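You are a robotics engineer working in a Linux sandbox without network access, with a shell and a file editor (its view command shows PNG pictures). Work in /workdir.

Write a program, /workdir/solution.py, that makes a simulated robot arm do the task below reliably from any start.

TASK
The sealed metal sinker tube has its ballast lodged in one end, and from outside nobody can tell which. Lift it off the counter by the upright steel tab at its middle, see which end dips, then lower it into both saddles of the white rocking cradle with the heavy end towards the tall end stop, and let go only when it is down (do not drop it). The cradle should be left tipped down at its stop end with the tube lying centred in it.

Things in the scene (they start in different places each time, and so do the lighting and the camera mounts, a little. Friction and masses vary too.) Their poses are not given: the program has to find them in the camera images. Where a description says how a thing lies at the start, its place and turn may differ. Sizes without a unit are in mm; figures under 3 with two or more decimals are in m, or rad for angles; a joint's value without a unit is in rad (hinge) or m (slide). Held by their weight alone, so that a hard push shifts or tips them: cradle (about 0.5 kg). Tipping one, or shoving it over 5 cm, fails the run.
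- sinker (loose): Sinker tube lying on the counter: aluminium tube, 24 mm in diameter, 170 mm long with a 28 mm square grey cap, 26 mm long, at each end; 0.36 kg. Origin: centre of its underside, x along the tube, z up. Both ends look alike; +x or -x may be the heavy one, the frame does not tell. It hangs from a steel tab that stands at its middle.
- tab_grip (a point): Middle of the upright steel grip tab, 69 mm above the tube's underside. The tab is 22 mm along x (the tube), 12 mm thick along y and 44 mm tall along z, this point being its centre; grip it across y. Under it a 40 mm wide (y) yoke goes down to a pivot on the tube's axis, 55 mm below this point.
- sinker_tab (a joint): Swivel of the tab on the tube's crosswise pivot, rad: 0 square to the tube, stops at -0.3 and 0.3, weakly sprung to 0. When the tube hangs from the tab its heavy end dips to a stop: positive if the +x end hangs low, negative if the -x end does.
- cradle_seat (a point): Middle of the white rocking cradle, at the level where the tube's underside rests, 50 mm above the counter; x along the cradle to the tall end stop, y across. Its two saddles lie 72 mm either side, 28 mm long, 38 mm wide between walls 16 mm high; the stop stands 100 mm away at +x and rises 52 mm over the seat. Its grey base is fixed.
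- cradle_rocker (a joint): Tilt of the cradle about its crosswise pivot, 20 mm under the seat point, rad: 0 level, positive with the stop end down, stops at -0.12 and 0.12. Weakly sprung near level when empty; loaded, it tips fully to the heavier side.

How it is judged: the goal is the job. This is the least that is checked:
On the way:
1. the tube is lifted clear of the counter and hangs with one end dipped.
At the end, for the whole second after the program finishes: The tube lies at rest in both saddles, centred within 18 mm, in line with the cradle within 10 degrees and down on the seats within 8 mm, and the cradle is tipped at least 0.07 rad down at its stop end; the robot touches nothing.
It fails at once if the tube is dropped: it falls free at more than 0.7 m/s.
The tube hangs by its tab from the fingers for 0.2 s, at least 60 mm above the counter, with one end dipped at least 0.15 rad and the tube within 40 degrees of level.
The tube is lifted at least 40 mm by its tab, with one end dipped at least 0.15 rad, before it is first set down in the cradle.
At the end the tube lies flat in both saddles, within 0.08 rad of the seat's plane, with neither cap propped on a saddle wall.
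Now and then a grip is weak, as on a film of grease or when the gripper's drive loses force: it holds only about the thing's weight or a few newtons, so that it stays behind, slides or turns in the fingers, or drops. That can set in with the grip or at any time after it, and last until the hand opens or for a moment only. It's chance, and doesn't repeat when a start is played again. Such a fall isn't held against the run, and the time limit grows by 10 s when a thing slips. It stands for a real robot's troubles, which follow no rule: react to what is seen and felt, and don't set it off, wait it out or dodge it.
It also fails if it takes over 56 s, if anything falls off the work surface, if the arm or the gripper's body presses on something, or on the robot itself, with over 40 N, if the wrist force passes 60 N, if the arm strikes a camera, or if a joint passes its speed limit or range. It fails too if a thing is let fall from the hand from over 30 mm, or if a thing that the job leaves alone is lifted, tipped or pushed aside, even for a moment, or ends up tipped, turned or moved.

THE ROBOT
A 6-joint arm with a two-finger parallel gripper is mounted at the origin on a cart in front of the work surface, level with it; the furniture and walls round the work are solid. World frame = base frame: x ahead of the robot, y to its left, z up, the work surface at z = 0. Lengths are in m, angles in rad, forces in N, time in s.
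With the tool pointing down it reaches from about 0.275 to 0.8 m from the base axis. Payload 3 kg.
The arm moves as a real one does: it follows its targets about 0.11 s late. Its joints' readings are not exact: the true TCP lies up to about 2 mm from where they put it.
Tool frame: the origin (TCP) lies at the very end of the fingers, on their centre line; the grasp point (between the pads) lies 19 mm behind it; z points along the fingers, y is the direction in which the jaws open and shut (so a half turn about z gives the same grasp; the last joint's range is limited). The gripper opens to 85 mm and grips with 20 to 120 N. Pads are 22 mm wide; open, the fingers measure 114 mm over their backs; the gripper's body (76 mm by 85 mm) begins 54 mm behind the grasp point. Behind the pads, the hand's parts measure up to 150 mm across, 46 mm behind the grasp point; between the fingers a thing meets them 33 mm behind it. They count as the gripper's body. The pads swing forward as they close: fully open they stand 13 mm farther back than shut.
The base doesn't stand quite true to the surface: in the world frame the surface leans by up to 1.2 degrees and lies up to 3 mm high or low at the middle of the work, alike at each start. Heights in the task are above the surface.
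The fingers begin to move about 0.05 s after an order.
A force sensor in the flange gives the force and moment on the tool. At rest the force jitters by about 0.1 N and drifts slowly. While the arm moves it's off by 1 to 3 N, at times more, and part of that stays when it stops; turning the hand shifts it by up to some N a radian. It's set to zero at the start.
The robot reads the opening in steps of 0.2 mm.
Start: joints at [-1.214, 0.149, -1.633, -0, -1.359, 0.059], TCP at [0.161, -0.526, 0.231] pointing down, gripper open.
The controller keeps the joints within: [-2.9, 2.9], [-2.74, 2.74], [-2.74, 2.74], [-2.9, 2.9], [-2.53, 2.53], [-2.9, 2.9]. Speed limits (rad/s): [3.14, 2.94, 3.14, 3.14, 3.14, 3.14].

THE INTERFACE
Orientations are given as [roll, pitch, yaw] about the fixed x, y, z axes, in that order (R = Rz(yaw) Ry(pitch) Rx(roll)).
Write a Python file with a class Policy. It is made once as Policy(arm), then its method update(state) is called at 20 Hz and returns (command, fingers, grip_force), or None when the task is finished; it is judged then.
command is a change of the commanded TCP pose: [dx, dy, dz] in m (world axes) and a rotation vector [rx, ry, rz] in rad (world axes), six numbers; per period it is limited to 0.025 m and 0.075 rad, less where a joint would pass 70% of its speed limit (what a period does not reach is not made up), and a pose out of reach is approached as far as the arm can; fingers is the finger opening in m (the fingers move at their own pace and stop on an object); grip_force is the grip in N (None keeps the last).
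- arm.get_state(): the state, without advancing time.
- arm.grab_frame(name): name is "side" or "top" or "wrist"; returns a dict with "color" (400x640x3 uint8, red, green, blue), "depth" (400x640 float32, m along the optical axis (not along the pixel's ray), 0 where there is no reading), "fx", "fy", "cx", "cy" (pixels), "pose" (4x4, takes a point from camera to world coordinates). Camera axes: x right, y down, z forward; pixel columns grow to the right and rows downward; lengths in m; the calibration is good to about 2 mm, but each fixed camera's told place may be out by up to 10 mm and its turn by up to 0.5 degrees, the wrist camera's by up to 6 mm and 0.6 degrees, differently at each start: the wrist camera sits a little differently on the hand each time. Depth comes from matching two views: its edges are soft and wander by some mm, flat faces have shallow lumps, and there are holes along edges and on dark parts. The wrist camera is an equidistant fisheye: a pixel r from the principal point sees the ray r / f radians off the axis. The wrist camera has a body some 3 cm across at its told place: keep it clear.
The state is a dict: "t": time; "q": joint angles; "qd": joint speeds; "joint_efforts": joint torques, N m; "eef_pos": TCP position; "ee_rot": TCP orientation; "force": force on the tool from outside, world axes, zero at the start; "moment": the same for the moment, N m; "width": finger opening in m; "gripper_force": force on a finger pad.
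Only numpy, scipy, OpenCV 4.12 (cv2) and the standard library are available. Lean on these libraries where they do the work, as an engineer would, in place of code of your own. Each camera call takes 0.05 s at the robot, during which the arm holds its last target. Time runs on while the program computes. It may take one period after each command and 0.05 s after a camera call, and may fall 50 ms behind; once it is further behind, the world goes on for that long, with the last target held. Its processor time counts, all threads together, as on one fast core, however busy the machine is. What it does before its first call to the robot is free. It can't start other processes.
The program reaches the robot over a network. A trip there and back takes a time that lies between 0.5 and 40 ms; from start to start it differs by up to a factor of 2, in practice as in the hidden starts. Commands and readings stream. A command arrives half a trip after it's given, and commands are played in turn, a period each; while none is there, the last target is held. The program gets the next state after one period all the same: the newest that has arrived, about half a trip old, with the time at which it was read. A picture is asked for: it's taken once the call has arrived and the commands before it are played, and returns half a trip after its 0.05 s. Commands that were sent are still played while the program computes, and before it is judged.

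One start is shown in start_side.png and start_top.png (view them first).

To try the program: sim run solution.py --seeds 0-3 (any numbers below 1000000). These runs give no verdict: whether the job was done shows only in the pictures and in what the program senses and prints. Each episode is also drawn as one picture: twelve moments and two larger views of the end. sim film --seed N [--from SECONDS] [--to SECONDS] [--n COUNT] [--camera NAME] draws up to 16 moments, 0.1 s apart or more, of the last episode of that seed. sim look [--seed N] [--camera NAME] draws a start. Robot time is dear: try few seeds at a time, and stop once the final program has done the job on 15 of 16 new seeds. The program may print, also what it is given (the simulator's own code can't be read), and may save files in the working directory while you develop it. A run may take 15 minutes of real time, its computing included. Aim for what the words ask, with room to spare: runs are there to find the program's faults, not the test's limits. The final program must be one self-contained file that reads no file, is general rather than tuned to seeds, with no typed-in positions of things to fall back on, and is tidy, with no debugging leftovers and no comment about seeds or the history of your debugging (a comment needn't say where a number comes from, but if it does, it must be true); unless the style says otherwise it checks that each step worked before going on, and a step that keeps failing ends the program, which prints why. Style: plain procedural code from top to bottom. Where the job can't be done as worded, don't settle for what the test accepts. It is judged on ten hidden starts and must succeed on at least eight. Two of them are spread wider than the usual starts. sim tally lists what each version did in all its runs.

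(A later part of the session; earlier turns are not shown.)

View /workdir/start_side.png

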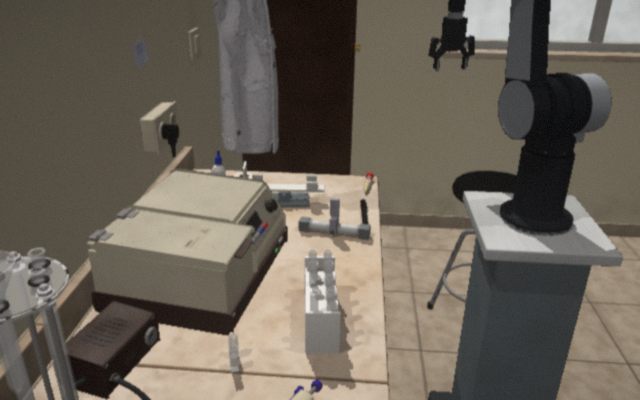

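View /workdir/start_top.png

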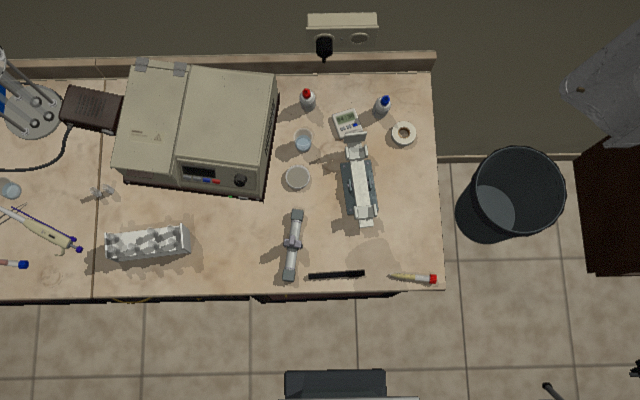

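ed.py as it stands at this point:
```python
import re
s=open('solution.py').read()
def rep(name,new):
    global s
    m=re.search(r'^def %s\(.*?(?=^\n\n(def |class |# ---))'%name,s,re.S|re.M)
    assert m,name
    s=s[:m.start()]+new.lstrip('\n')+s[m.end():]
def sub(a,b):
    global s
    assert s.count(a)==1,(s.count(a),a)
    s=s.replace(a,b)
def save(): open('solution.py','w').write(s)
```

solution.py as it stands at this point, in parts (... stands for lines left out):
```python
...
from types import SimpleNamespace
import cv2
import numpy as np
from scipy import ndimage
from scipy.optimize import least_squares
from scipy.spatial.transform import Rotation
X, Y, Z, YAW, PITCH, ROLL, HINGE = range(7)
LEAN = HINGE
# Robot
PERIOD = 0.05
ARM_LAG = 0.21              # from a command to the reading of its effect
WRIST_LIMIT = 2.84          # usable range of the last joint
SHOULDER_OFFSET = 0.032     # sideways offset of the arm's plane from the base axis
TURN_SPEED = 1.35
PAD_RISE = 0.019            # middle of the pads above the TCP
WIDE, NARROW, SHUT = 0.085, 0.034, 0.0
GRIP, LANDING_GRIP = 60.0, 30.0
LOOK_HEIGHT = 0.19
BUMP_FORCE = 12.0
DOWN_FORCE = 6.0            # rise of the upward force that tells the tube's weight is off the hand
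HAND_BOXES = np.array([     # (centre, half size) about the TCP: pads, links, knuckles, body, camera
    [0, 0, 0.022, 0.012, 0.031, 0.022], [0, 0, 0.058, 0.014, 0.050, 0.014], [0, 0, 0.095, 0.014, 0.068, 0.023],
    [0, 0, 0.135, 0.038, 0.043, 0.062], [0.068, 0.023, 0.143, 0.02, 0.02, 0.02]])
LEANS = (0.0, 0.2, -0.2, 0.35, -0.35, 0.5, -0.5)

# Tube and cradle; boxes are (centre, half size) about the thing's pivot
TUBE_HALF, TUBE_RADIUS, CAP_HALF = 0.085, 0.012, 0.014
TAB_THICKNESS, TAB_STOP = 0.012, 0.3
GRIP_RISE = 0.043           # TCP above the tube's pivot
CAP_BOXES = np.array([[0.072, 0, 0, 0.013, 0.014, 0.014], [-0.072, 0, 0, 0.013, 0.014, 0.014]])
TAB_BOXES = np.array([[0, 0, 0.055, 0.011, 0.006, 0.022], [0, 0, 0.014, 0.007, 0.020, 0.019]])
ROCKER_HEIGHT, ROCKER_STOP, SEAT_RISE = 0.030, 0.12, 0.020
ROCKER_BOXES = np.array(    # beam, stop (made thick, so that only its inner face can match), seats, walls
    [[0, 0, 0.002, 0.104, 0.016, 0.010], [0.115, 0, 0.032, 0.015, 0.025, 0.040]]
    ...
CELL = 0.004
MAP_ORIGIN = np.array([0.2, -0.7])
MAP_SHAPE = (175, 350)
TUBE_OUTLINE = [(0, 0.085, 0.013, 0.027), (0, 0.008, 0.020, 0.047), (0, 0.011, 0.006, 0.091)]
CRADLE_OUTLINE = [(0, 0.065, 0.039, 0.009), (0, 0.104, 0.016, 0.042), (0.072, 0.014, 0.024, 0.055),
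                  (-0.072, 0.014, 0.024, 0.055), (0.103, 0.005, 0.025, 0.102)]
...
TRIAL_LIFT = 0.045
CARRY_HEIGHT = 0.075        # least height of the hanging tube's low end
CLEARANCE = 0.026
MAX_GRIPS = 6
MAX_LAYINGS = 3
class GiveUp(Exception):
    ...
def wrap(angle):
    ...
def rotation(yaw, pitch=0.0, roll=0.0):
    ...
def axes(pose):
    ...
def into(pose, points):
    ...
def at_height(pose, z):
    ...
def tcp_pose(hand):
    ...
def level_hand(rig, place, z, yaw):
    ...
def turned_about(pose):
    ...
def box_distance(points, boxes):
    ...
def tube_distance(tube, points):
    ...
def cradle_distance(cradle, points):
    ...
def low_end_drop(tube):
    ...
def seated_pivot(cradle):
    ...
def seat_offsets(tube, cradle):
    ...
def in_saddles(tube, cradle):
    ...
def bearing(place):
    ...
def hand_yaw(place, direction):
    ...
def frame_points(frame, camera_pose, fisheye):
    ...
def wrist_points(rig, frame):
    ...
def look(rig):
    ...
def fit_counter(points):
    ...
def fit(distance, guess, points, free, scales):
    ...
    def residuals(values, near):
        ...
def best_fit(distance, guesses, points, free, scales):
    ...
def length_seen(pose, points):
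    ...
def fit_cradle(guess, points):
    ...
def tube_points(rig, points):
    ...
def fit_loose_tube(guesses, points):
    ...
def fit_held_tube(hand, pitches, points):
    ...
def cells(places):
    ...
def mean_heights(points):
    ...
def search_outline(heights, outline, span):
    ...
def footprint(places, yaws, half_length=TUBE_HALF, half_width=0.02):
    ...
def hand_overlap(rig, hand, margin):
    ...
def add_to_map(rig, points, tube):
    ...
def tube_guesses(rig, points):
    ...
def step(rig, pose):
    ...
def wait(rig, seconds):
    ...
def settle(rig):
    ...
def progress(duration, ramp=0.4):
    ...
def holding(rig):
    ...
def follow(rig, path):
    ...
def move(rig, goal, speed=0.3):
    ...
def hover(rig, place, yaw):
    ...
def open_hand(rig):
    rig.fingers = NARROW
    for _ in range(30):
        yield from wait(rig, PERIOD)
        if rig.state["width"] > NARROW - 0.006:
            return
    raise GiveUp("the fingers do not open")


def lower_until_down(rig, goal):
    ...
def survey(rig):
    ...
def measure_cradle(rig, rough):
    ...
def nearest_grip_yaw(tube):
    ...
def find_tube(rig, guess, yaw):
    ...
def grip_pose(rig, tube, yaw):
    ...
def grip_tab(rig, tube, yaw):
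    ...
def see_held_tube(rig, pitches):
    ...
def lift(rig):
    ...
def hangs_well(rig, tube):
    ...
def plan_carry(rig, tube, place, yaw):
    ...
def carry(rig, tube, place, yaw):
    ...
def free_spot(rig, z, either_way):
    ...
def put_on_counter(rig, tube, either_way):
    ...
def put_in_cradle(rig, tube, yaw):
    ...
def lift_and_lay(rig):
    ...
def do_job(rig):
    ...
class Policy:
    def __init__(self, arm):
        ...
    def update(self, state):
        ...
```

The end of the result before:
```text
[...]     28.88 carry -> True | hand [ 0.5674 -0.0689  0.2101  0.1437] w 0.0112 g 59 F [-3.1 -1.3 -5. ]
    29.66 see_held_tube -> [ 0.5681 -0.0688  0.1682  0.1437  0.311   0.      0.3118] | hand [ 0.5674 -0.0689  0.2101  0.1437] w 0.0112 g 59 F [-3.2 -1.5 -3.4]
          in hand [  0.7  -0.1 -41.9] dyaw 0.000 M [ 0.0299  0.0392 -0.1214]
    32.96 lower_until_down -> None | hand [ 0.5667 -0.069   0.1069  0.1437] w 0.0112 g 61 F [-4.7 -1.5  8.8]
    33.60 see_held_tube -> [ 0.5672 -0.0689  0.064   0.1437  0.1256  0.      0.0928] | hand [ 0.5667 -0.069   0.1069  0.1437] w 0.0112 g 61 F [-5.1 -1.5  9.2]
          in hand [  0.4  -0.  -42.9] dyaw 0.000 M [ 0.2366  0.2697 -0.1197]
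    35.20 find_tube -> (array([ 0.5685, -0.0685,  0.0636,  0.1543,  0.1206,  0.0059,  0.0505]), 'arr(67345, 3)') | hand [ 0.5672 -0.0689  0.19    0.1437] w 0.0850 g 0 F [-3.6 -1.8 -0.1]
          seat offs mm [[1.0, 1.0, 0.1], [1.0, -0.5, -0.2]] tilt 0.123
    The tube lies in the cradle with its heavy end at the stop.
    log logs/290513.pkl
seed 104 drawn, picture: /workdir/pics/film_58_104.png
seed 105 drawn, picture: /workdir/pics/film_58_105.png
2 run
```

```bash
cd /workdir; cat > mp.py <<'E'
import pickle,numpy as np,cv2,sys
import solution as S
from types import SimpleNamespace as NS
from scipy import ndimage
d=pickle.load(open('logs/276492.pkl','rb')); rig=NS(**d['rig']); _,f,pose,t=d['frames'][3]; rig.pose=pose
g,rc,tp=S.survey(NS(arm=NS(grab_frame=lambda n:d['frames'][0][1]))); e=(rig.cradle-rc)[:2]; tp[:,:2]+=e; g[:2]+=e
rig.heights,_=S.mean_heights(tp); H0=rig.heights.copy(); rig.heights[S.footprint(g[None],g[None,3],.1,.032)]=0
P=S.wrist_points(rig,f); tube=np.array([0.604,0.1457,0.0135,2.4291,0,0,0])
tops=np.full(S.MAP_SHAPE,-1.);np.maximum.at(tops,S.cells(P),P[:,2])
S.add_to_map(rig,P,tube); gp=S.grip_pose(rig,tube,pose[3]); print(gp,[(int(S.hand_overlap(rig,np.r_[gp[:6],l],.002)),int(S.hand_overlap(rig,np.r_[gp[:6],l],.007))) for l in S.LEANS])
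i,j=S.cells(tube); r=[]
for H in(H0,tops,rig.heights):
    im=cv2.applyColorMap((np.clip(H/.17,0,1)*255).astype('u1'),cv2.COLORMAP_TURBO); im[H<-.5]=255; im[i,j]=(255,0,255)
    r.append(cv2.resize(im[i-25:i+35,j-25:j+35][::-1,::-1],None,fx=8,fy=8,interpolation=0))
cv2.imwrite('m.png',np.hstack(r))
E
python3 mp.py
```

View /workdir/m.png

```text
[ 0.604       0.1457      0.0595     -0.71249265  0.          0.
  0.5       ] [(38, 59), (41, 58), (35, 52), (35, 51), (33, 53), (23, 43), (27, 51)]
```

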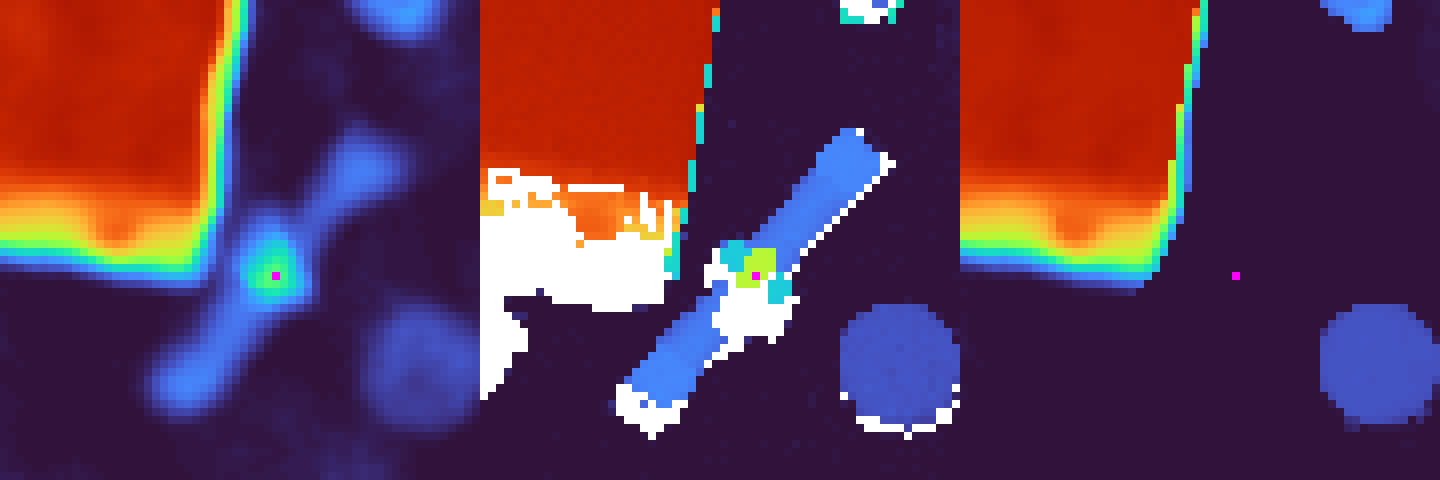

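```bash
cd /workdir; python3 - <<'E'
import ed
from ed import rep,sub
sub('''pads, links, knuckles, body, camera
    [0, 0, 0.022, 0.012, 0.031, 0.022], [0, 0, 0.058, 0.014, 0.050, 0.014], [0, 0, 0.095, 0.014, 0.068, 0.023],
    [0, 0, 0.135, 0.038, 0.043, 0.062], [0.068, 0.023, 0.143, 0.02, 0.02, 0.02]])''','''the narrow fingers in five tiers, body, camera
    [0, 0, 0.022, 0.011, 0.030, 0.022], [0, 0, 0.051, 0.012, 0.043, 0.007], [0, 0, 0.065, 0.012, 0.053, 0.007],
    [0, 0, 0.078, 0.012, 0.060, 0.006], [0, 0, 0.101, 0.012, 0.066, 0.017],
    [0, 0, 0.135, 0.038, 0.043, 0.062], [0.068, 0.023, 0.143, 0.02, 0.02, 0.02]])''')
sub("0.085, 0.034, 0.0","0.085, 0.030, 0.0")
sub("NARROW - 0.006","NARROW - 0.003")
ed.save()
E
python3 mp.py; cat solution.py; awk 'length>120{print FILENAME": "FNR}' solution.py
```

```text
[ 0.604       0.1457      0.0595     -0.71249265  0.          0.
 -0.5       ] [(57, 88), (53, 88), (39, 83), (38, 74), (21, 74), (18, 54), (15, 63)]
"""Lift the sinker tube by its tab, see which end dips, and lay it in the cradle heavy end to the stop.

A pose is [x, y, z, yaw, pitch, roll] in the counter's frame (z = 0 on the counter). The tube's and the
cradle's poses are those of their pivots and have a seventh entry, the angle of their hinge. The hand's
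pose is that of the TCP, pointing down at zero pitch and roll; its seventh entry leans the hand from there
about the jaws' axis through the pads, which leaves a gripped tab as it is.
Steps that move the arm are generators which yield one command a period; do_job puts them in order.
"""
from types import SimpleNamespace

import cv2
import numpy as np
from scipy import ndimage
from scipy.optimize import least_squares
from scipy.spatial.transform import Rotation

X, Y, Z, YAW, PITCH, ROLL, HINGE = range(7)
LEAN = HINGE

# Robot
PERIOD = 0.05
ARM_LAG = 0.21              # from a command to the reading of its effect
WRIST_LIMIT = 2.84          # usable range of the last joint
SHOULDER_OFFSET = 0.032     # sideways offset of the arm's plane from the base axis
TURN_SPEED = 1.35
PAD_RISE = 0.019            # middle of the pads above the TCP
WIDE, NARROW, SHUT = 0.085, 0.030, 0.0
GRIP, LANDING_GRIP = 60.0, 30.0
LOOK_HEIGHT = 0.19
BUMP_FORCE = 12.0
DOWN_FORCE = 6.0            # rise of the upward force that tells the tube's weight is off the hand
HAND_BOXES = np.array([     # (centre, half size) about the TCP: the narrow fingers in five tiers, body, camera
    [0, 0, 0.022, 0.011, 0.030, 0.022], [0, 0, 0.051, 0.012, 0.043, 0.007], [0, 0, 0.065, 0.012, 0.053, 0.007],
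    [0, 0, 0.078, 0.012, 0.060, 0.006], [0, 0, 0.101, 0.012, 0.066, 0.017],
    [0, 0, 0.135, 0.038, 0.043, 0.062], [0.068, 0.023, 0.143, 0.02, 0.02, 0.02]])
LEANS = (0.0, 0.2, -0.2, 0.35, -0.35, 0.5, -0.5)

# Tube and cradle; boxes are (centre, half size) about the thing's pivot
TUBE_HALF, TUBE_RADIUS, CAP_HALF = 0.085, 0.012, 0.014
TAB_THICKNESS, TAB_STOP = 0.012, 0.3
GRIP_RISE = 0.043           # TCP above the tube's pivot
CAP_BOXES = np.array([[0.072, 0, 0, 0.013, 0.014, 0.014], [-0.072, 0, 0, 0.013, 0.014, 0.014]])
TAB_BOXES = np.array([[0, 0, 0.055, 0.011, 0.006, 0.022], [0, 0, 0.014, 0.007, 0.020, 0.019]])
ROCKER_HEIGHT, ROCKER_STOP, SEAT_RISE = 0.030, 0.12, 0.020
ROCKER_BOXES = np.array(    # beam, stop (made thick, so that only its inner face can match), seats, walls
    [[0, 0, 0.002, 0.104, 0.016, 0.010], [0.115, 0, 0.032, 0.015, 0.025, 0.040]]
    + [[x, 0, 0.012, 0.014, 0.025, 0.008] for x in (-0.072, 0.072)]
    + [[x, y, 0.028, 0.014, 0.003, 0.008] for x in (-0.072, 0.072) for y in (-0.022, 0.022)])

# Height map of the arm's reach, and the things' outlines in it as (x, half length, half width, height)
CELL = 0.004
MAP_ORIGIN = np.array([0.2, -0.7])
MAP_SHAPE = (175, 350)
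TUBE_OUTLINE = [(0, 0.085, 0.013, 0.027), (0, 0.008, 0.020, 0.047), (0, 0.011, 0.006, 0.091)]
CRADLE_OUTLINE = [(0, 0.065, 0.039, 0.009), (0, 0.104, 0.016, 0.042), (0.072, 0.014, 0.024, 0.055),
                  (-0.072, 0.014, 0.024, 0.055), (0.103, 0.005, 0.025, 0.102)]

# Handling
TRIAL_LIFT = 0.045
CARRY_HEIGHT = 0.075        # least height of the hanging tube's low end
CLEARANCE = 0.026
MAX_GRIPS = 6
MAX_LAYINGS = 3


class GiveUp(Exception):
    """A step that keeps failing."""


# ---------------------------------------------------------------- geometry

def wrap(angle):
    return (angle + np.pi) % (2 * np.pi) - np.pi


def rotation(yaw, pitch=0.0, roll=0.0):
    return Rotation.from_euler("ZYX", [yaw, pitch, roll]).as_matrix()


def axes(pose):
    return rotation(*pose[YAW:HINGE])


def into(pose, points):
    """Points in the frame of a pose."""
    return (points - pose[:3]) @ axes(pose)


def at_height(pose, z):
    return np.r_[pose[:Z], z, pose[YAW:]]


def tcp_pose(hand):
    """The TCP's own pose, with the hand's lean applied."""
    leaned = axes(hand) @ rotation(0, hand[LEAN])
    return np.r_[hand[:3] + PAD_RISE * (axes(hand) - leaned)[:, Z], Rotation.from_matrix(leaned).as_euler("ZYX")]


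def level_hand(rig, place, z, yaw):
    """A hand pose without pitch or roll that keeps the present lean."""
    return np.r_[place[:Z], z, yaw, 0, 0, rig.pose[LEAN]]


def turned_about(pose):
    """The pose with its x axis the other way; the tube looks the same in both."""
    return np.r_[pose[:3], pose[YAW] + np.pi, -pose[PITCH:]]


def box_distance(points, boxes):
    gap = np.abs(points[:, None] - boxes[:, :3]) - boxes[:, 3:]
    return (np.linalg.norm(np.maximum(gap, 0), axis=2) + np.minimum(gap.max(axis=2), 0)).min(axis=1)


def tube_distance(tube, points):
    p = into(tube, points)
    barrel = np.maximum(np.hypot(p[:, Y], p[:, Z]) - TUBE_RADIUS, np.abs(p[:, X]) - TUBE_HALF)
    tab = box_distance(p @ rotation(0, -tube[HINGE]), TAB_BOXES)
    return np.minimum(np.minimum(barrel, box_distance(p, CAP_BOXES)), tab)


def cradle_distance(cradle, points):
    return box_distance(into(cradle, points) @ rotation(0, cradle[HINGE]), ROCKER_BOXES)


def low_end_drop(tube):
    """How far the tube's lowest edge lies under its pivot."""
    return TUBE_HALF * abs(np.sin(tube[PITCH])) + CAP_HALF * np.cos(tube[PITCH])


def seated_pivot(cradle):
    """Where the tube's pivot is when it lies centred in the tipped cradle."""
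    return cradle[:3] + rotation(cradle[YAW], ROCKER_STOP) @ [0, 0, SEAT_RISE + CAP_HALF]


def seat_offsets(tube, cradle):
    """Offsets of the two caps from their places in the saddles, in the rocker's frame."""
    half = np.array([[0.072, 0, 0], [-0.072, 0, 0]])
    caps = into(cradle, tube[:3] + half @ axes(tube).T) @ rotation(0, cradle[HINGE])
    return caps[np.argsort(-caps[:, X])] - half - [0, 0, SEAT_RISE + CAP_HALF]


def in_saddles(tube, cradle):
    return bool((np.abs(seat_offsets(tube, cradle)) < [0.015, 0.008, 0.004]).all())


def bearing(place):
    """Angle of the first joint with the hand above a place; the last joint stands at bearing - yaw."""
    return np.arctan2(place[Y], place[X]) + np.arcsin(SHOULDER_OFFSET / np.hypot(place[X], place[Y]))


def hand_yaw(place, direction):
    """Unwrapped yaw that points the hand's x axis in a direction, or None if the wrist can't turn there."""
    turn = wrap(direction - bearing(place))
    return bearing(place) + turn if abs(turn) <= WRIST_LIMIT else None


# ---------------------------------------------------------------- seeing

def frame_points(frame, camera_pose, fisheye):
    """Points of a depth picture; for the fisheye, less those smeared across edges."""
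    depth = frame["depth"]
    rows, cols = np.indices(depth.shape, dtype=np.float32)
    x, y = (cols - frame["cx"]) / frame["fx"], (rows - frame["cy"]) / frame["fy"]
    good = depth > 0
    if fisheye:
        angle = np.clip(np.hypot(x, y), 1e-6, 1.3)
        x, y = x * np.tan(angle) / angle, y * np.tan(angle) / angle
        kernel = np.ones((3, 3), np.uint8)
        spread = cv2.dilate(depth, kernel) - cv2.erode(np.where(good, depth, np.float32(10)), kernel)
        good &= spread < 0.025 * depth
    points = np.c_[x[good], y[good], np.ones(good.sum())] * depth[good][:, None]
    return points @ camera_pose[:3, :3].T + camera_pose[:3, 3]


def wrist_points(rig, frame):
    """The wrist camera's points in the counter's frame, without the gripper's own."""
    points = frame_points(frame, rig.level @ frame["pose"] @ rig.mount, fisheye=True)
    p = into(tcp_pose(rig.pose), points)
    fingers = (np.abs(p[:, X]) < 0.024) & (np.abs(p[:, Y]) < 0.09) & (p[:, Z] > -0.008)
    return points[~fingers & ((p[:, Z] < 0.025) | (p[:, X] > 0.045)) & (points[:, Z] > -0.05)][::2]


def look(rig):
    return wrist_points(rig, rig.arm.grab_frame("wrist"))


def fit_counter(points):
    """The counter as z = plane . (x, y, 1)."""
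    points = points[np.abs(points[:, Z]) < 0.04][::7]
    if len(points) < 500:
        raise GiveUp("the counter is not in view")
    base = np.c_[points[:, :Z], np.ones(len(points))]
    plane = np.array([0, 0, np.median(points[:, Z])])
    for band in (0.02, 0.012, 0.008, 0.005, 0.004):
        near = np.abs(base @ plane - points[:, Z]) < band
        plane = np.linalg.lstsq(base[near], points[near, Z], rcond=None)[0]
    return plane


def fit(distance, guess, points, free, scales):
    """Fit the free entries of a pose to the points; return it and the points on its top and sides."""
    pose = np.array(guess, float)

    def residuals(values, near):
        pose[free] = values
        return np.r_[distance(pose, near), 0.01 * (values - guess[free])]

    points = points[np.linalg.norm(points - pose[:3], axis=1) < 0.15]
    for scale in scales:
        near = points[distance(pose, points) < 4 * scale]
        near = near[::len(near) // 1200 + 1]
        pose[free] = least_squares(residuals, pose[free], args=(near,), loss="cauchy", f_scale=scale,
                                   x_scale=np.where(np.array(free) <= Z, 1.0, 15.0), ftol=1e-4, max_nfev=15).x
    pose[PITCH:] = wrap(pose[PITCH:])
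    on = points[np.abs(distance(pose, points)) < 0.002]
    return pose, on[distance(pose, on + [0, 0, 0.005]) > -0.002]


def best_fit(distance, guesses, points, free, scales):
    """Of the fits from several guesses, the one with the most points close to its surface."""
    fits = [fit(distance, guess, points, free, scales) for guess in guesses]
    return max(fits, key=lambda found: np.sum(1 / (1 + (distance(*found) / 0.001) ** 2)))


def length_seen(pose, points):
    """Length along a thing's x axis that the points cover."""
    _, counts = np.unique(np.floor(into(pose, points)[:, X] / 0.01), return_counts=True)
    return 0.01 * np.count_nonzero(counts >= 12)


def fit_cradle(guess, points):
    """The empty cradle's pose, or None. Its thin walls can match on the wrong face, hence the restarts."""
    points, free = points[points[:, Z] > 0.025], [X, Y, Z, YAW, HINGE]
    rough, _ = fit(cradle_distance, guess, points, free, (0.01, 0.004))
    sideways = np.r_[axes(rough)[:, Y], np.zeros(4)]
    guesses = [rough + shift * sideways for shift in (-0.003, 0, 0.003)]
    cradle, on = best_fit(cradle_distance, guesses, points, free, (0.0015,))
    stop_seen = np.count_nonzero(into(cradle, on)[:, Z] > 0.05) >= 10
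    return cradle if stop_seen and length_seen(cradle, on) > 0.15 else None


def tube_points(rig, points):
    """The points that belong neither to the cradle nor to anything in the map. A view from near updates
    the cradle's tilt and, with the hand empty, its place if it has been shoved."""
    points = points[points[:, Z] > 0.008]
    if np.linalg.norm(rig.pose[:Z] - rig.cradle[:Z]) < 0.15:
        raised = points[points[:, Z] > 0.025]
        guesses = [np.r_[rig.cradle[:HINGE], tilt] for tilt in (0.0, ROCKER_STOP, -ROCKER_STOP)]
        rig.cradle, on = best_fit(cradle_distance, guesses, raised, [HINGE], (0.002,))
        if rig.fingers != SHUT:
            shoved, on_shoved = fit(cradle_distance, rig.cradle, raised, [X, Y, YAW, HINGE], (0.003, 0.0015))
            if len(on_shoved) > 1.06 * len(on) + 40:
                rig.cradle = shoved
    p = np.abs(into(rig.cradle, points))
    close = (p[:, X] < 0.12) & (p[:, Y] < 0.045)
    keep = points[:, Z] > ndimage.maximum_filter(rig.heights, 3)[cells(points)] + 0.004
    keep[close] = (cradle_distance(rig.cradle, points[close]) > 0.003) & (points[close, Z] > 0.014)
    return points[keep]


def fit_loose_tube(guesses, points):
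    """The tube's best fit from several guesses, or None unless most of its length and its tab are seen."""
    tube, on = best_fit(tube_distance, guesses, points, list(range(7)), (0.005, 0.0015))
    tab_seen = np.count_nonzero(into(tube, on)[:, Z] > 0.045) >= 15
    return tube if tab_seen and length_seen(tube, on) > 0.115 else None


def fit_held_tube(hand, pitches, points):
    """The tube as it hangs from a level hand, or None. The pads fix its yaw and roll."""
    guesses = []
    for pitch in pitches:
        hinge = np.clip(pitch, -TAB_STOP, TAB_STOP)
        for slide in (0.0, 0.02):
            pivot = hand[:3] + [0, 0, PAD_RISE] - rotation(hand[YAW], pitch - hinge)[:, Z] * (PAD_RISE + GRIP_RISE + slide)
            guesses.append(np.r_[pivot, hand[YAW], pitch, 0, hinge])
    points = points[np.abs(into(hand, points)[:, Y]) < 0.024]
    tube, on = best_fit(tube_distance, guesses, points, [X, Y, Z, PITCH, HINGE], (0.005, 0.0015))
    ahead, aside, below = into(hand, tube[:3])
    in_reach = abs(ahead) < 0.035 and abs(aside) < 0.006 and below < -0.028 and abs(tube[PITCH] - tube[HINGE]) < 0.6
    return tube if in_reach and length_seen(tube, on) > 0.055 else None


# ---------------------------------------------------------------- the height map

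def cells(places):
    index = np.floor((places[..., :2] - MAP_ORIGIN) / CELL).astype(int)
    index = np.clip(index, 0, np.array(MAP_SHAPE) - 1)
    return index[..., 0], index[..., 1]


def mean_heights(points):
    """Smoothed height map of the points, and where there are any."""
    count, total = np.zeros((2,) + MAP_SHAPE, np.float32)
    np.add.at(count, cells(points), 1)
    np.add.at(total, cells(points), np.clip(points[:, Z], 0, 0.25))
    count, total = cv2.GaussianBlur(count, (0, 0), 0.8), cv2.GaussianBlur(total, (0, 0), 0.8)
    return total / (count + 1e-3), count > 0.02


def search_outline(heights, outline, span):
    """The pose, flat on the counter, at which an outline matches the map best, and its mismatch.
    The rim round the outline should be bare, except where something tall stands close by."""
    grid = np.meshgrid(*[np.arange(-32, 33) * CELL] * 2, indexing="ij")
    margin = cv2.getStructuringElement(cv2.MORPH_ELLIPSE, (11, 11))
    clutter = np.minimum(heights, np.where(ndimage.maximum_filter(heights, 17) > 0.11, 0.012, 0.04)).astype(np.float32)
    matches = []
    for yaw in np.arange(0, span, np.radians(6)):
        along = grid[0] * np.cos(yaw) + grid[1] * np.sin(yaw)
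        across = grid[1] * np.cos(yaw) - grid[0] * np.sin(yaw)
        shape = np.max([h * ((np.abs(along - x) <= length) & (np.abs(across) <= width))
                        for x, length, width, h in outline], axis=0).astype(np.float32)
        body = (shape > 0).astype(np.float32)
        rim = cv2.dilate(body, margin) - cv2.dilate(body, None)
        shape = cv2.GaussianBlur(shape, (0, 0), 1.2) * body
        error = (cv2.filter2D(heights ** 2, -1, body) - 2 * cv2.filter2D(heights, -1, shape)
                 + cv2.filter2D(clutter ** 2, -1, rim))
        best = np.unravel_index(error.argmin(), error.shape)
        matches.append((1 + error[best] / (shape ** 2).sum(), yaw, best))
    mismatch, yaw, best = min(matches)
    return np.r_[MAP_ORIGIN + (np.array(best) + 0.5) * CELL, 0, yaw, 0, 0, 0], mismatch


def footprint(places, yaws, half_length=TUBE_HALF, half_width=0.02):
    """Map cells under the tube, one row for each of its places and yaws."""
< truncated lines 327-456 >
... let the tab give in the fingers if it is down early."""
    down_force = rig.state["force"][Z] + DOWN_FORCE
    rig.grip = LANDING_GRIP
    if (yield from move(rig, at_height(goal, min(goal[Z] + 0.02, rig.pose[Z])), 0.09)):
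        speed = 0.0
        while rig.pose[Z] > goal[Z] - 0.005 and holding(rig) and rig.state["force"][Z] < down_force:
            speed = np.interp(rig.pose[Z] - goal[Z], [0.002, 0.008], [0.008, 0.016])
            yield step(rig, at_height(rig.pose, rig.pose[Z] - speed * PERIOD))
        yield step(rig, at_height(rig.pose, rig.pose[Z] + speed * ARM_LAG))
    rig.grip = GRIP


# ---------------------------------------------------------------- the steps of the job

def survey(rig):
    """Rough poses of tube and cradle from the top camera, and its points as heights over the counter."""
    for _ in range(3):
        frame = rig.arm.grab_frame("top")
        points = frame_points(frame, frame["pose"], fisheye=False)
        inside = (points[:, :Z] > MAP_ORIGIN) & (points[:, :Z] < MAP_ORIGIN + CELL * np.array(MAP_SHAPE))
        points = points[inside.all(axis=1)]
        plane = fit_counter(points)
        points[:, Z] -= points[:, :Z] @ plane[:2] + plane[2]
        points = points[points[:, Z] > -0.03]
        heights, _ = mean_heights(points)
        tube, tube_mismatch = search_outline(heights, TUBE_OUTLINE, np.pi)
        cradle, cradle_mismatch = search_outline(heights, CRADLE_OUTLINE, 2 * np.pi)
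        if max(tube_mismatch, cradle_mismatch) < 0.35:
            return at_height(tube, CAP_HALF), at_height(cradle, ROCKER_HEIGHT), points
    raise GiveUp("the top camera does not show both the tube and the cradle")


def measure_cradle(rig, rough):
    """View the cradle from two opposite turns of the hand. The errors of the camera's mount change sign
    between the views, which gives the counter's lean, the mount's correction and the cradle's pose."""
    middle = bearing(rough) + np.clip(wrap(2 * (rough[YAW] - bearing(rough))) / 2, -1.1, 1.1)
    frames, views, planes = [], [], []
    for yaw in (middle - np.pi / 2, middle + np.pi / 2):
        yield from hover(rig, rough, yaw)
        frames.append(rig.arm.grab_frame("wrist"))
        points = wrist_points(rig, frames[-1])
        views.append(points[np.linalg.norm(points[:, :Z] - rough[:Z], axis=1) < 0.2])
        planes.append(fit_counter(views[-1]))
    normals = [np.r_[-plane[:2], 1] / np.hypot(np.hypot(*plane[:2]), 1) for plane in planes]
    normal = np.mean(normals, axis=0)
    origin = np.r_[rough[:Z], np.mean(planes, axis=0) @ np.r_[rough[:Z], 1]]
    rig.level[:3, :3] = Rotation.from_rotvec(np.cross(normal, [0, 0, 1])).as_matrix()
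    rig.level[:3, 3] = np.r_[rough[:Z], 0] - rig.level[:3, :3] @ origin
    rig.pose[:3] = rig.level[:3, :3] @ rig.sent_place + rig.level[:3, 3]
    rig.mount[:3, :3] = Rotation.from_rotvec(frames[1]["pose"][:3, :3].T @ np.cross(normals[1], normal)).as_matrix()

    corrections = [rig.level @ frame["pose"] @ rig.mount @ np.linalg.inv(frame["pose"]) for frame in frames]
    views = [points @ correction[:3, :3].T + correction[:3, 3] for points, correction in zip(views, corrections)]
    for guess in (rough, turned_about(rough)):
        found = [fit_cradle(guess, points) for points in views]
        if found[0] is not None and found[1] is not None and np.linalg.norm(found[0][:3] - found[1][:3]) < 0.025:
            break
    else:
        raise GiveUp("the wrist camera does not find the cradle")
    cradle = np.mean(found, axis=0)
    shift = np.r_[(cradle - found[1])[:Z], ROCKER_HEIGHT - cradle[Z]]
    rig.mount[:3, 3] = (rig.level @ frames[1]["pose"])[:3, :3].T @ shift
    return at_height(cradle, ROCKER_HEIGHT)


def nearest_grip_yaw(tube):
    """Of the two yaws that grip the tab, the one nearer the middle of the wrist's range."""
    return bearing(tube) + wrap(2 * (tube[YAW] - bearing(tube))) / 2


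def find_tube(rig, guess, yaw):
    """Look for the tube where it should be, else wherever something new lies; return it and the view."""
    for _ in range(4):
        yield from hover(rig, guess, yaw)
        view = look(rig)
        points = tube_points(rig, view)
        tube = fit_loose_tube([guess], points)
        if tube is None:
            guesses = tube_guesses(rig, points)
            if guesses:
                seated = np.r_[seated_pivot(rig.cradle), rig.cradle[YAW], rig.cradle[HINGE], 0, 0]
                guess, tube = guesses[0], fit_loose_tube(guesses + [seated], points)
        if tube is not None:
            return tube, view
        yaw += np.copysign(np.pi / 2, bearing(guess) - yaw)
    raise GiveUp("the tube is not to be found")


def grip_pose(rig, tube, yaw):
    """The hand's pose on the tab: the way round nearer to `yaw` if the wrist allows, square to the tab
    unless that is all but upright, and leaning no more than it takes to clear the things around."""
    if np.cos(tube[YAW] - yaw) < 0:
        tube = turned_about(tube)
    if hand_yaw(tube, tube[YAW]) is None:
        tube = turned_about(tube)
    tilt = np.array([tube[PITCH] - tube[HINGE], tube[ROLL]])
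    tab = np.r_[tube[:3], hand_yaw(tube, tube[YAW]), tilt - np.clip(tilt, -0.04, 0.04)]
    grips = [np.r_[tab[:3] + axes(tab)[:, Z] * (GRIP_RISE + 0.006 * abs(lean)), tab[YAW:], lean] for lean in LEANS]
    return min(grips, key=lambda grip: (hand_overlap(rig, grip, 0.002), hand_overlap(rig, grip, 0.007)))


def grip_tab(rig, tube, yaw):
    """Close the fingers on the tab; return whether they hold it."""
    grip = grip_pose(rig, tube, yaw)
    above = np.r_[grip[:3] + 0.05 * axes(grip)[:, Z], grip[YAW:]]
    cramped = hand_overlap(rig, grip, 0.007) > 0
    rig.fingers = NARROW
    if cramped or grip[LEAN] or abs(above[YAW] - rig.pose[YAW]) > 0.15 or np.linalg.norm((above - rig.pose)[:Z]) > 0.02:
        yield from move(rig, at_height(above, rig.pose[Z]))
    if not ((yield from move(rig, above, 0.08 if cramped else 0.2)) and (yield from move(rig, grip, 0.03 if cramped else 0.08))):
        return False
    yield from wait(rig, 0.15)
    rig.fingers = SHUT
    for _ in range(30):
        yield from wait(rig, PERIOD)
        if holding(rig) and rig.state["gripper_force"] > GRIP / 2:
            break
    yield from wait(rig, 0.2)
    return holding(rig)


def see_held_tube(rig, pitches):
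    """The tube in the hand, with its x axis the hand's way, or None if it is gone. Likely pitches go first."""
    for trials in (pitches, np.linspace(-0.75, 0.75, 7)):
        yield from settle(rig)
        if not holding(rig):
            return None
        tube = fit_held_tube(rig.pose, trials, tube_points(rig, look(rig)))
        yield from wait(rig, PERIOD)
        if not holding(rig):
            return None
        if tube is not None:
            return tube
    raise GiveUp("the fingers hold something, but the tube is not seen in them")


def lift(rig):
    """Raise the tube until it can hang free of what it lay on, then level the hand."""
    under = rig.heights[footprint(rig.pose[None], rig.pose[None, YAW], TUBE_HALF - 0.005, CAP_HALF)].max()
    z = max(rig.pose[Z], under + CAP_HALF + GRIP_RISE) + TRIAL_LIFT
    if not (yield from move(rig, at_height(rig.pose, z), 0.08)):
        return False
    return not rig.pose[PITCH:LEAN].any() or (yield from move(rig, level_hand(rig, rig.pose, z, rig.pose[YAW])))


def hangs_well(rig, tube):
    """Whether the tube hangs dipped, and has neither slid nor turned in the fingers."""
    slid = rig.pose[Z] - tube[Z] - GRIP_RISE
    return slid < 0.01 and 0.18 < abs(tube[PITCH]) < 0.45


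def plan_carry(rig, tube, place, yaw):
    """A path that takes the hanging tube above a place as low as the things in its way allow."""
    start = rig.pose
    shift = progress(np.linalg.norm(place[:Z] - start[:Z]) / 0.16, 0.6)
    turn = progress(abs(yaw - start[YAW]) / 1.2, 0.6)
    heights = ndimage.maximum_filter(rig.heights, 5)
    across = np.array([start[Y] - place[Y], place[X] - start[X]])
    plans = []
    for delay in (0, len(shift) // 3, 2 * len(shift) // 3):
        for bow in (0, -0.15, 0.15, -0.3, 0.3):
            ticks = np.arange(max(len(shift), delay + len(turn)))
            done = shift[np.minimum(ticks, len(shift) - 1)]
            places = start[:Z] + np.outer(done, place[:Z] - start[:Z]) + np.outer(4 * bow * done * (1 - done), across)
            yaws = start[YAW] + (yaw - start[YAW]) * np.interp(ticks - delay, np.arange(len(turn)), turn, left=0)
            under = footprint(places, yaws)
            low_end = np.maximum(heights[under].max(axis=1) + CLEARANCE, CARRY_HEIGHT)
            low_end = ndimage.uniform_filter1d(ndimage.maximum_filter1d(low_end, 17), 17, mode="nearest")
            cost = low_end.max() + low_end.mean() + 0.0005 * len(ticks) + 0.05 * abs(bow) + (~rig.counter[under]).mean()
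            hand_z = low_end + low_end_drop(tube) + start[Z] - tube[Z]
            plans.append((cost, np.c_[places, hand_z, yaws, np.tile(start[PITCH:], (len(ticks), 1))]))
    return min(plans, key=lambda plan: plan[0])[1]


def carry(rig, tube, place, yaw):
    path = plan_carry(rig, tube, place, yaw)
    return (yield from move(rig, path[0], 0.12)) and (yield from follow(rig, path))


def free_spot(rig, z, either_way):
    """The nearest hand pose at height z that has the tube on bare counter and the hand clear; if asked,
    one where the wrist's range lets the tube be gripped either way round."""
    shifts = np.mgrid[-0.24:0.24:25j, -0.24:0.24:25j, -0.8:0.8:9j].reshape(3, -1).T
    shifts = shifts[np.argsort(np.hypot(shifts[:, 0], shifts[:, 1]) + 0.08 * np.abs(shifts[:, 2]))]
    blocked = (rig.heights > 0.008) | ~rig.counter
    least_turn = np.pi - WRIST_LIMIT + 0.04 if either_way else 0.0
    for index, (dx, dy, turn) in enumerate(shifts):
        hand = level_hand(rig, rig.pose[:Z] + [dx, dy], z, rig.pose[YAW] + turn)
        margin = 0.0 if index == 0 else 0.006
        if (least_turn <= abs(hand[YAW] - bearing(hand)) <= WRIST_LIMIT and not blocked[cells(hand)]
                and not blocked[footprint(hand[None], hand[None, YAW], TUBE_HALF + margin, CAP_HALF + margin)].any()
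                and hand_overlap(rig, hand, 2 * margin) == 0):
            return hand
    raise GiveUp("there is no free place to put the tube down")


def put_on_counter(rig, tube, either_way):
    """Lower the tube onto the counter so that it can be gripped afresh."""
    goal = free_spot(rig, CAP_HALF + rig.pose[Z] - tube[Z], either_way)
    way = np.linspace(rig.pose, at_height(goal, rig.pose[Z]), 20)
    low_end = max(tube[Z] - low_end_drop(tube) - 0.005, 0.008)
    if rig.heights[footprint(way, way[:, YAW])].max() <= low_end and not any(hand_overlap(rig, hand, 0.004) for hand in way):
        arrived = yield from move(rig, way[-1], 0.1)
    else:
        arrived = yield from carry(rig, tube, goal, goal[YAW])
    if arrived:
        yield from lower_until_down(rig, goal)


def put_in_cradle(rig, tube, yaw):
    """Carry the tube over the cradle, see how it hangs now, and lower it into the saddles."""
    if not (yield from carry(rig, tube, seated_pivot(rig.cradle), yaw)):
        return
    tube = yield from see_held_tube(rig, np.sign(tube[PITCH]) * np.array([TAB_STOP, 2 * TAB_STOP]))
    if tube is None:
        return
    yaw += wrap(2 * (rig.cradle[YAW] - yaw)) / 2
    ahead, _, below = into(rig.pose, tube[:3])
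    place = seated_pivot(rig.cradle) - rotation(yaw) @ [ahead, 0, below]
    goal = level_hand(rig, place, place[Z], yaw)
    # A tube that has turned in the fingers reaches less far: start nearer the stop to meet the saddle.
    above = at_height(goal, rig.pose[Z])
    above[:3] += axes(rig.cradle)[:, X] * np.interp(abs(tube[PITCH]), [0.4, 0.7], [0.0, 0.012])
    if (yield from move(rig, above, 0.1)):
        yield from lower_until_down(rig, goal)


def lift_and_lay(rig):
    """Lift the gripped tube, see which end dips, and lay it in the cradle. If it has slipped, or the wrist
    can't turn its heavy end to the stop, lay it on the counter instead. Ends with the tube down or gone;
    returns where to look for it and the hand's yaw for the next grip."""
    for _ in range(MAX_LAYINGS):
        if not (yield from lift(rig)) and holding(rig):
            continue
        tube = yield from see_held_tube(rig, TAB_STOP * np.array([-2, -1, 1, 2]))
        if tube is None:
            break
        yaw = hand_yaw(rig.cradle, rig.cradle[YAW] + (0 if tube[PITCH] > 0 else np.pi))
        turn_round = yaw is None and abs(tube[PITCH]) > TAB_STOP / 2
        if hangs_well(rig, tube) and not turn_round:
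            yield from put_in_cradle(rig, tube, yaw)
        else:
            yield from put_on_counter(rig, tube, turn_round)
        tube = yield from see_held_tube(rig, [0.0, np.sign(tube[PITCH]) * ROCKER_STOP])
        if tube is None:
            break
        if in_saddles(tube, rig.cradle) or tube[Z] < CAP_HALF + 0.004:
            other_way = hand_yaw(tube, rig.pose[YAW] + np.pi)
            return tube, other_way if turn_round and other_way is not None else rig.pose[YAW]
    else:
        raise GiveUp("the tube does not come down properly")
    print("The tube slipped from the fingers.")
    return np.r_[rig.pose[:Z], CAP_HALF, rig.pose[YAW], 0, 0, 0], rig.pose[YAW]


def do_job(rig):
    rig.sent_place = rig.state["eef_pos"].copy()
    rig.sent_turn = Rotation.from_euler("xyz", rig.state["ee_rot"])
    rig.pose = np.r_[rig.sent_place, rig.state["ee_rot"][2], 0, 0, 0]

    guess, rough_cradle, top_points = survey(rig)
    rig.cradle = yield from measure_cradle(rig, rough_cradle)
    top_error = (rig.cradle - rough_cradle)[:Z]
    guess[:Z] += top_error
    top_points[:, :Z] += top_error
    rig.heights, seen = mean_heights(top_points)
    rig.counter = ndimage.binary_closing(seen, iterations=8)
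    rig.heights[footprint(guess[None], guess[None, YAW], 0.1, 0.032)] = 0

    yaw = nearest_grip_yaw(guess)
    for attempt in range(MAX_GRIPS):
        tube, view = yield from find_tube(rig, guess, yaw)
        if in_saddles(tube, rig.cradle) and rig.cradle[HINGE] > 0.09:
            print("The tube lies in the cradle with its heavy end at the stop.")
            return
        if attempt == 0:
            add_to_map(rig, view, tube)
        guess = tube
        if abs(tube[ROLL]) > 0.6:
            raise GiveUp("the tube lies on its side")
        if (yield from grip_tab(rig, tube, yaw)):
            guess, yaw = yield from lift_and_lay(rig)
        yield from open_hand(rig)
    raise GiveUp("the tube is not in the cradle after %d grips" % MAX_GRIPS)


class Policy:
    def __init__(self, arm):
        self.rig = SimpleNamespace(arm=arm, fingers=WIDE, grip=GRIP, level=np.eye(4), mount=np.eye(4))
        self.job = do_job(self.rig)

    def update(self, state):
        self.rig.state = state
        try:
            return next(self.job, None)
        except GiveUp as reason:
            print("Giving up:", reason)
            return None
solution.py: 274
solution.py: 563
solution.py: 655
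```

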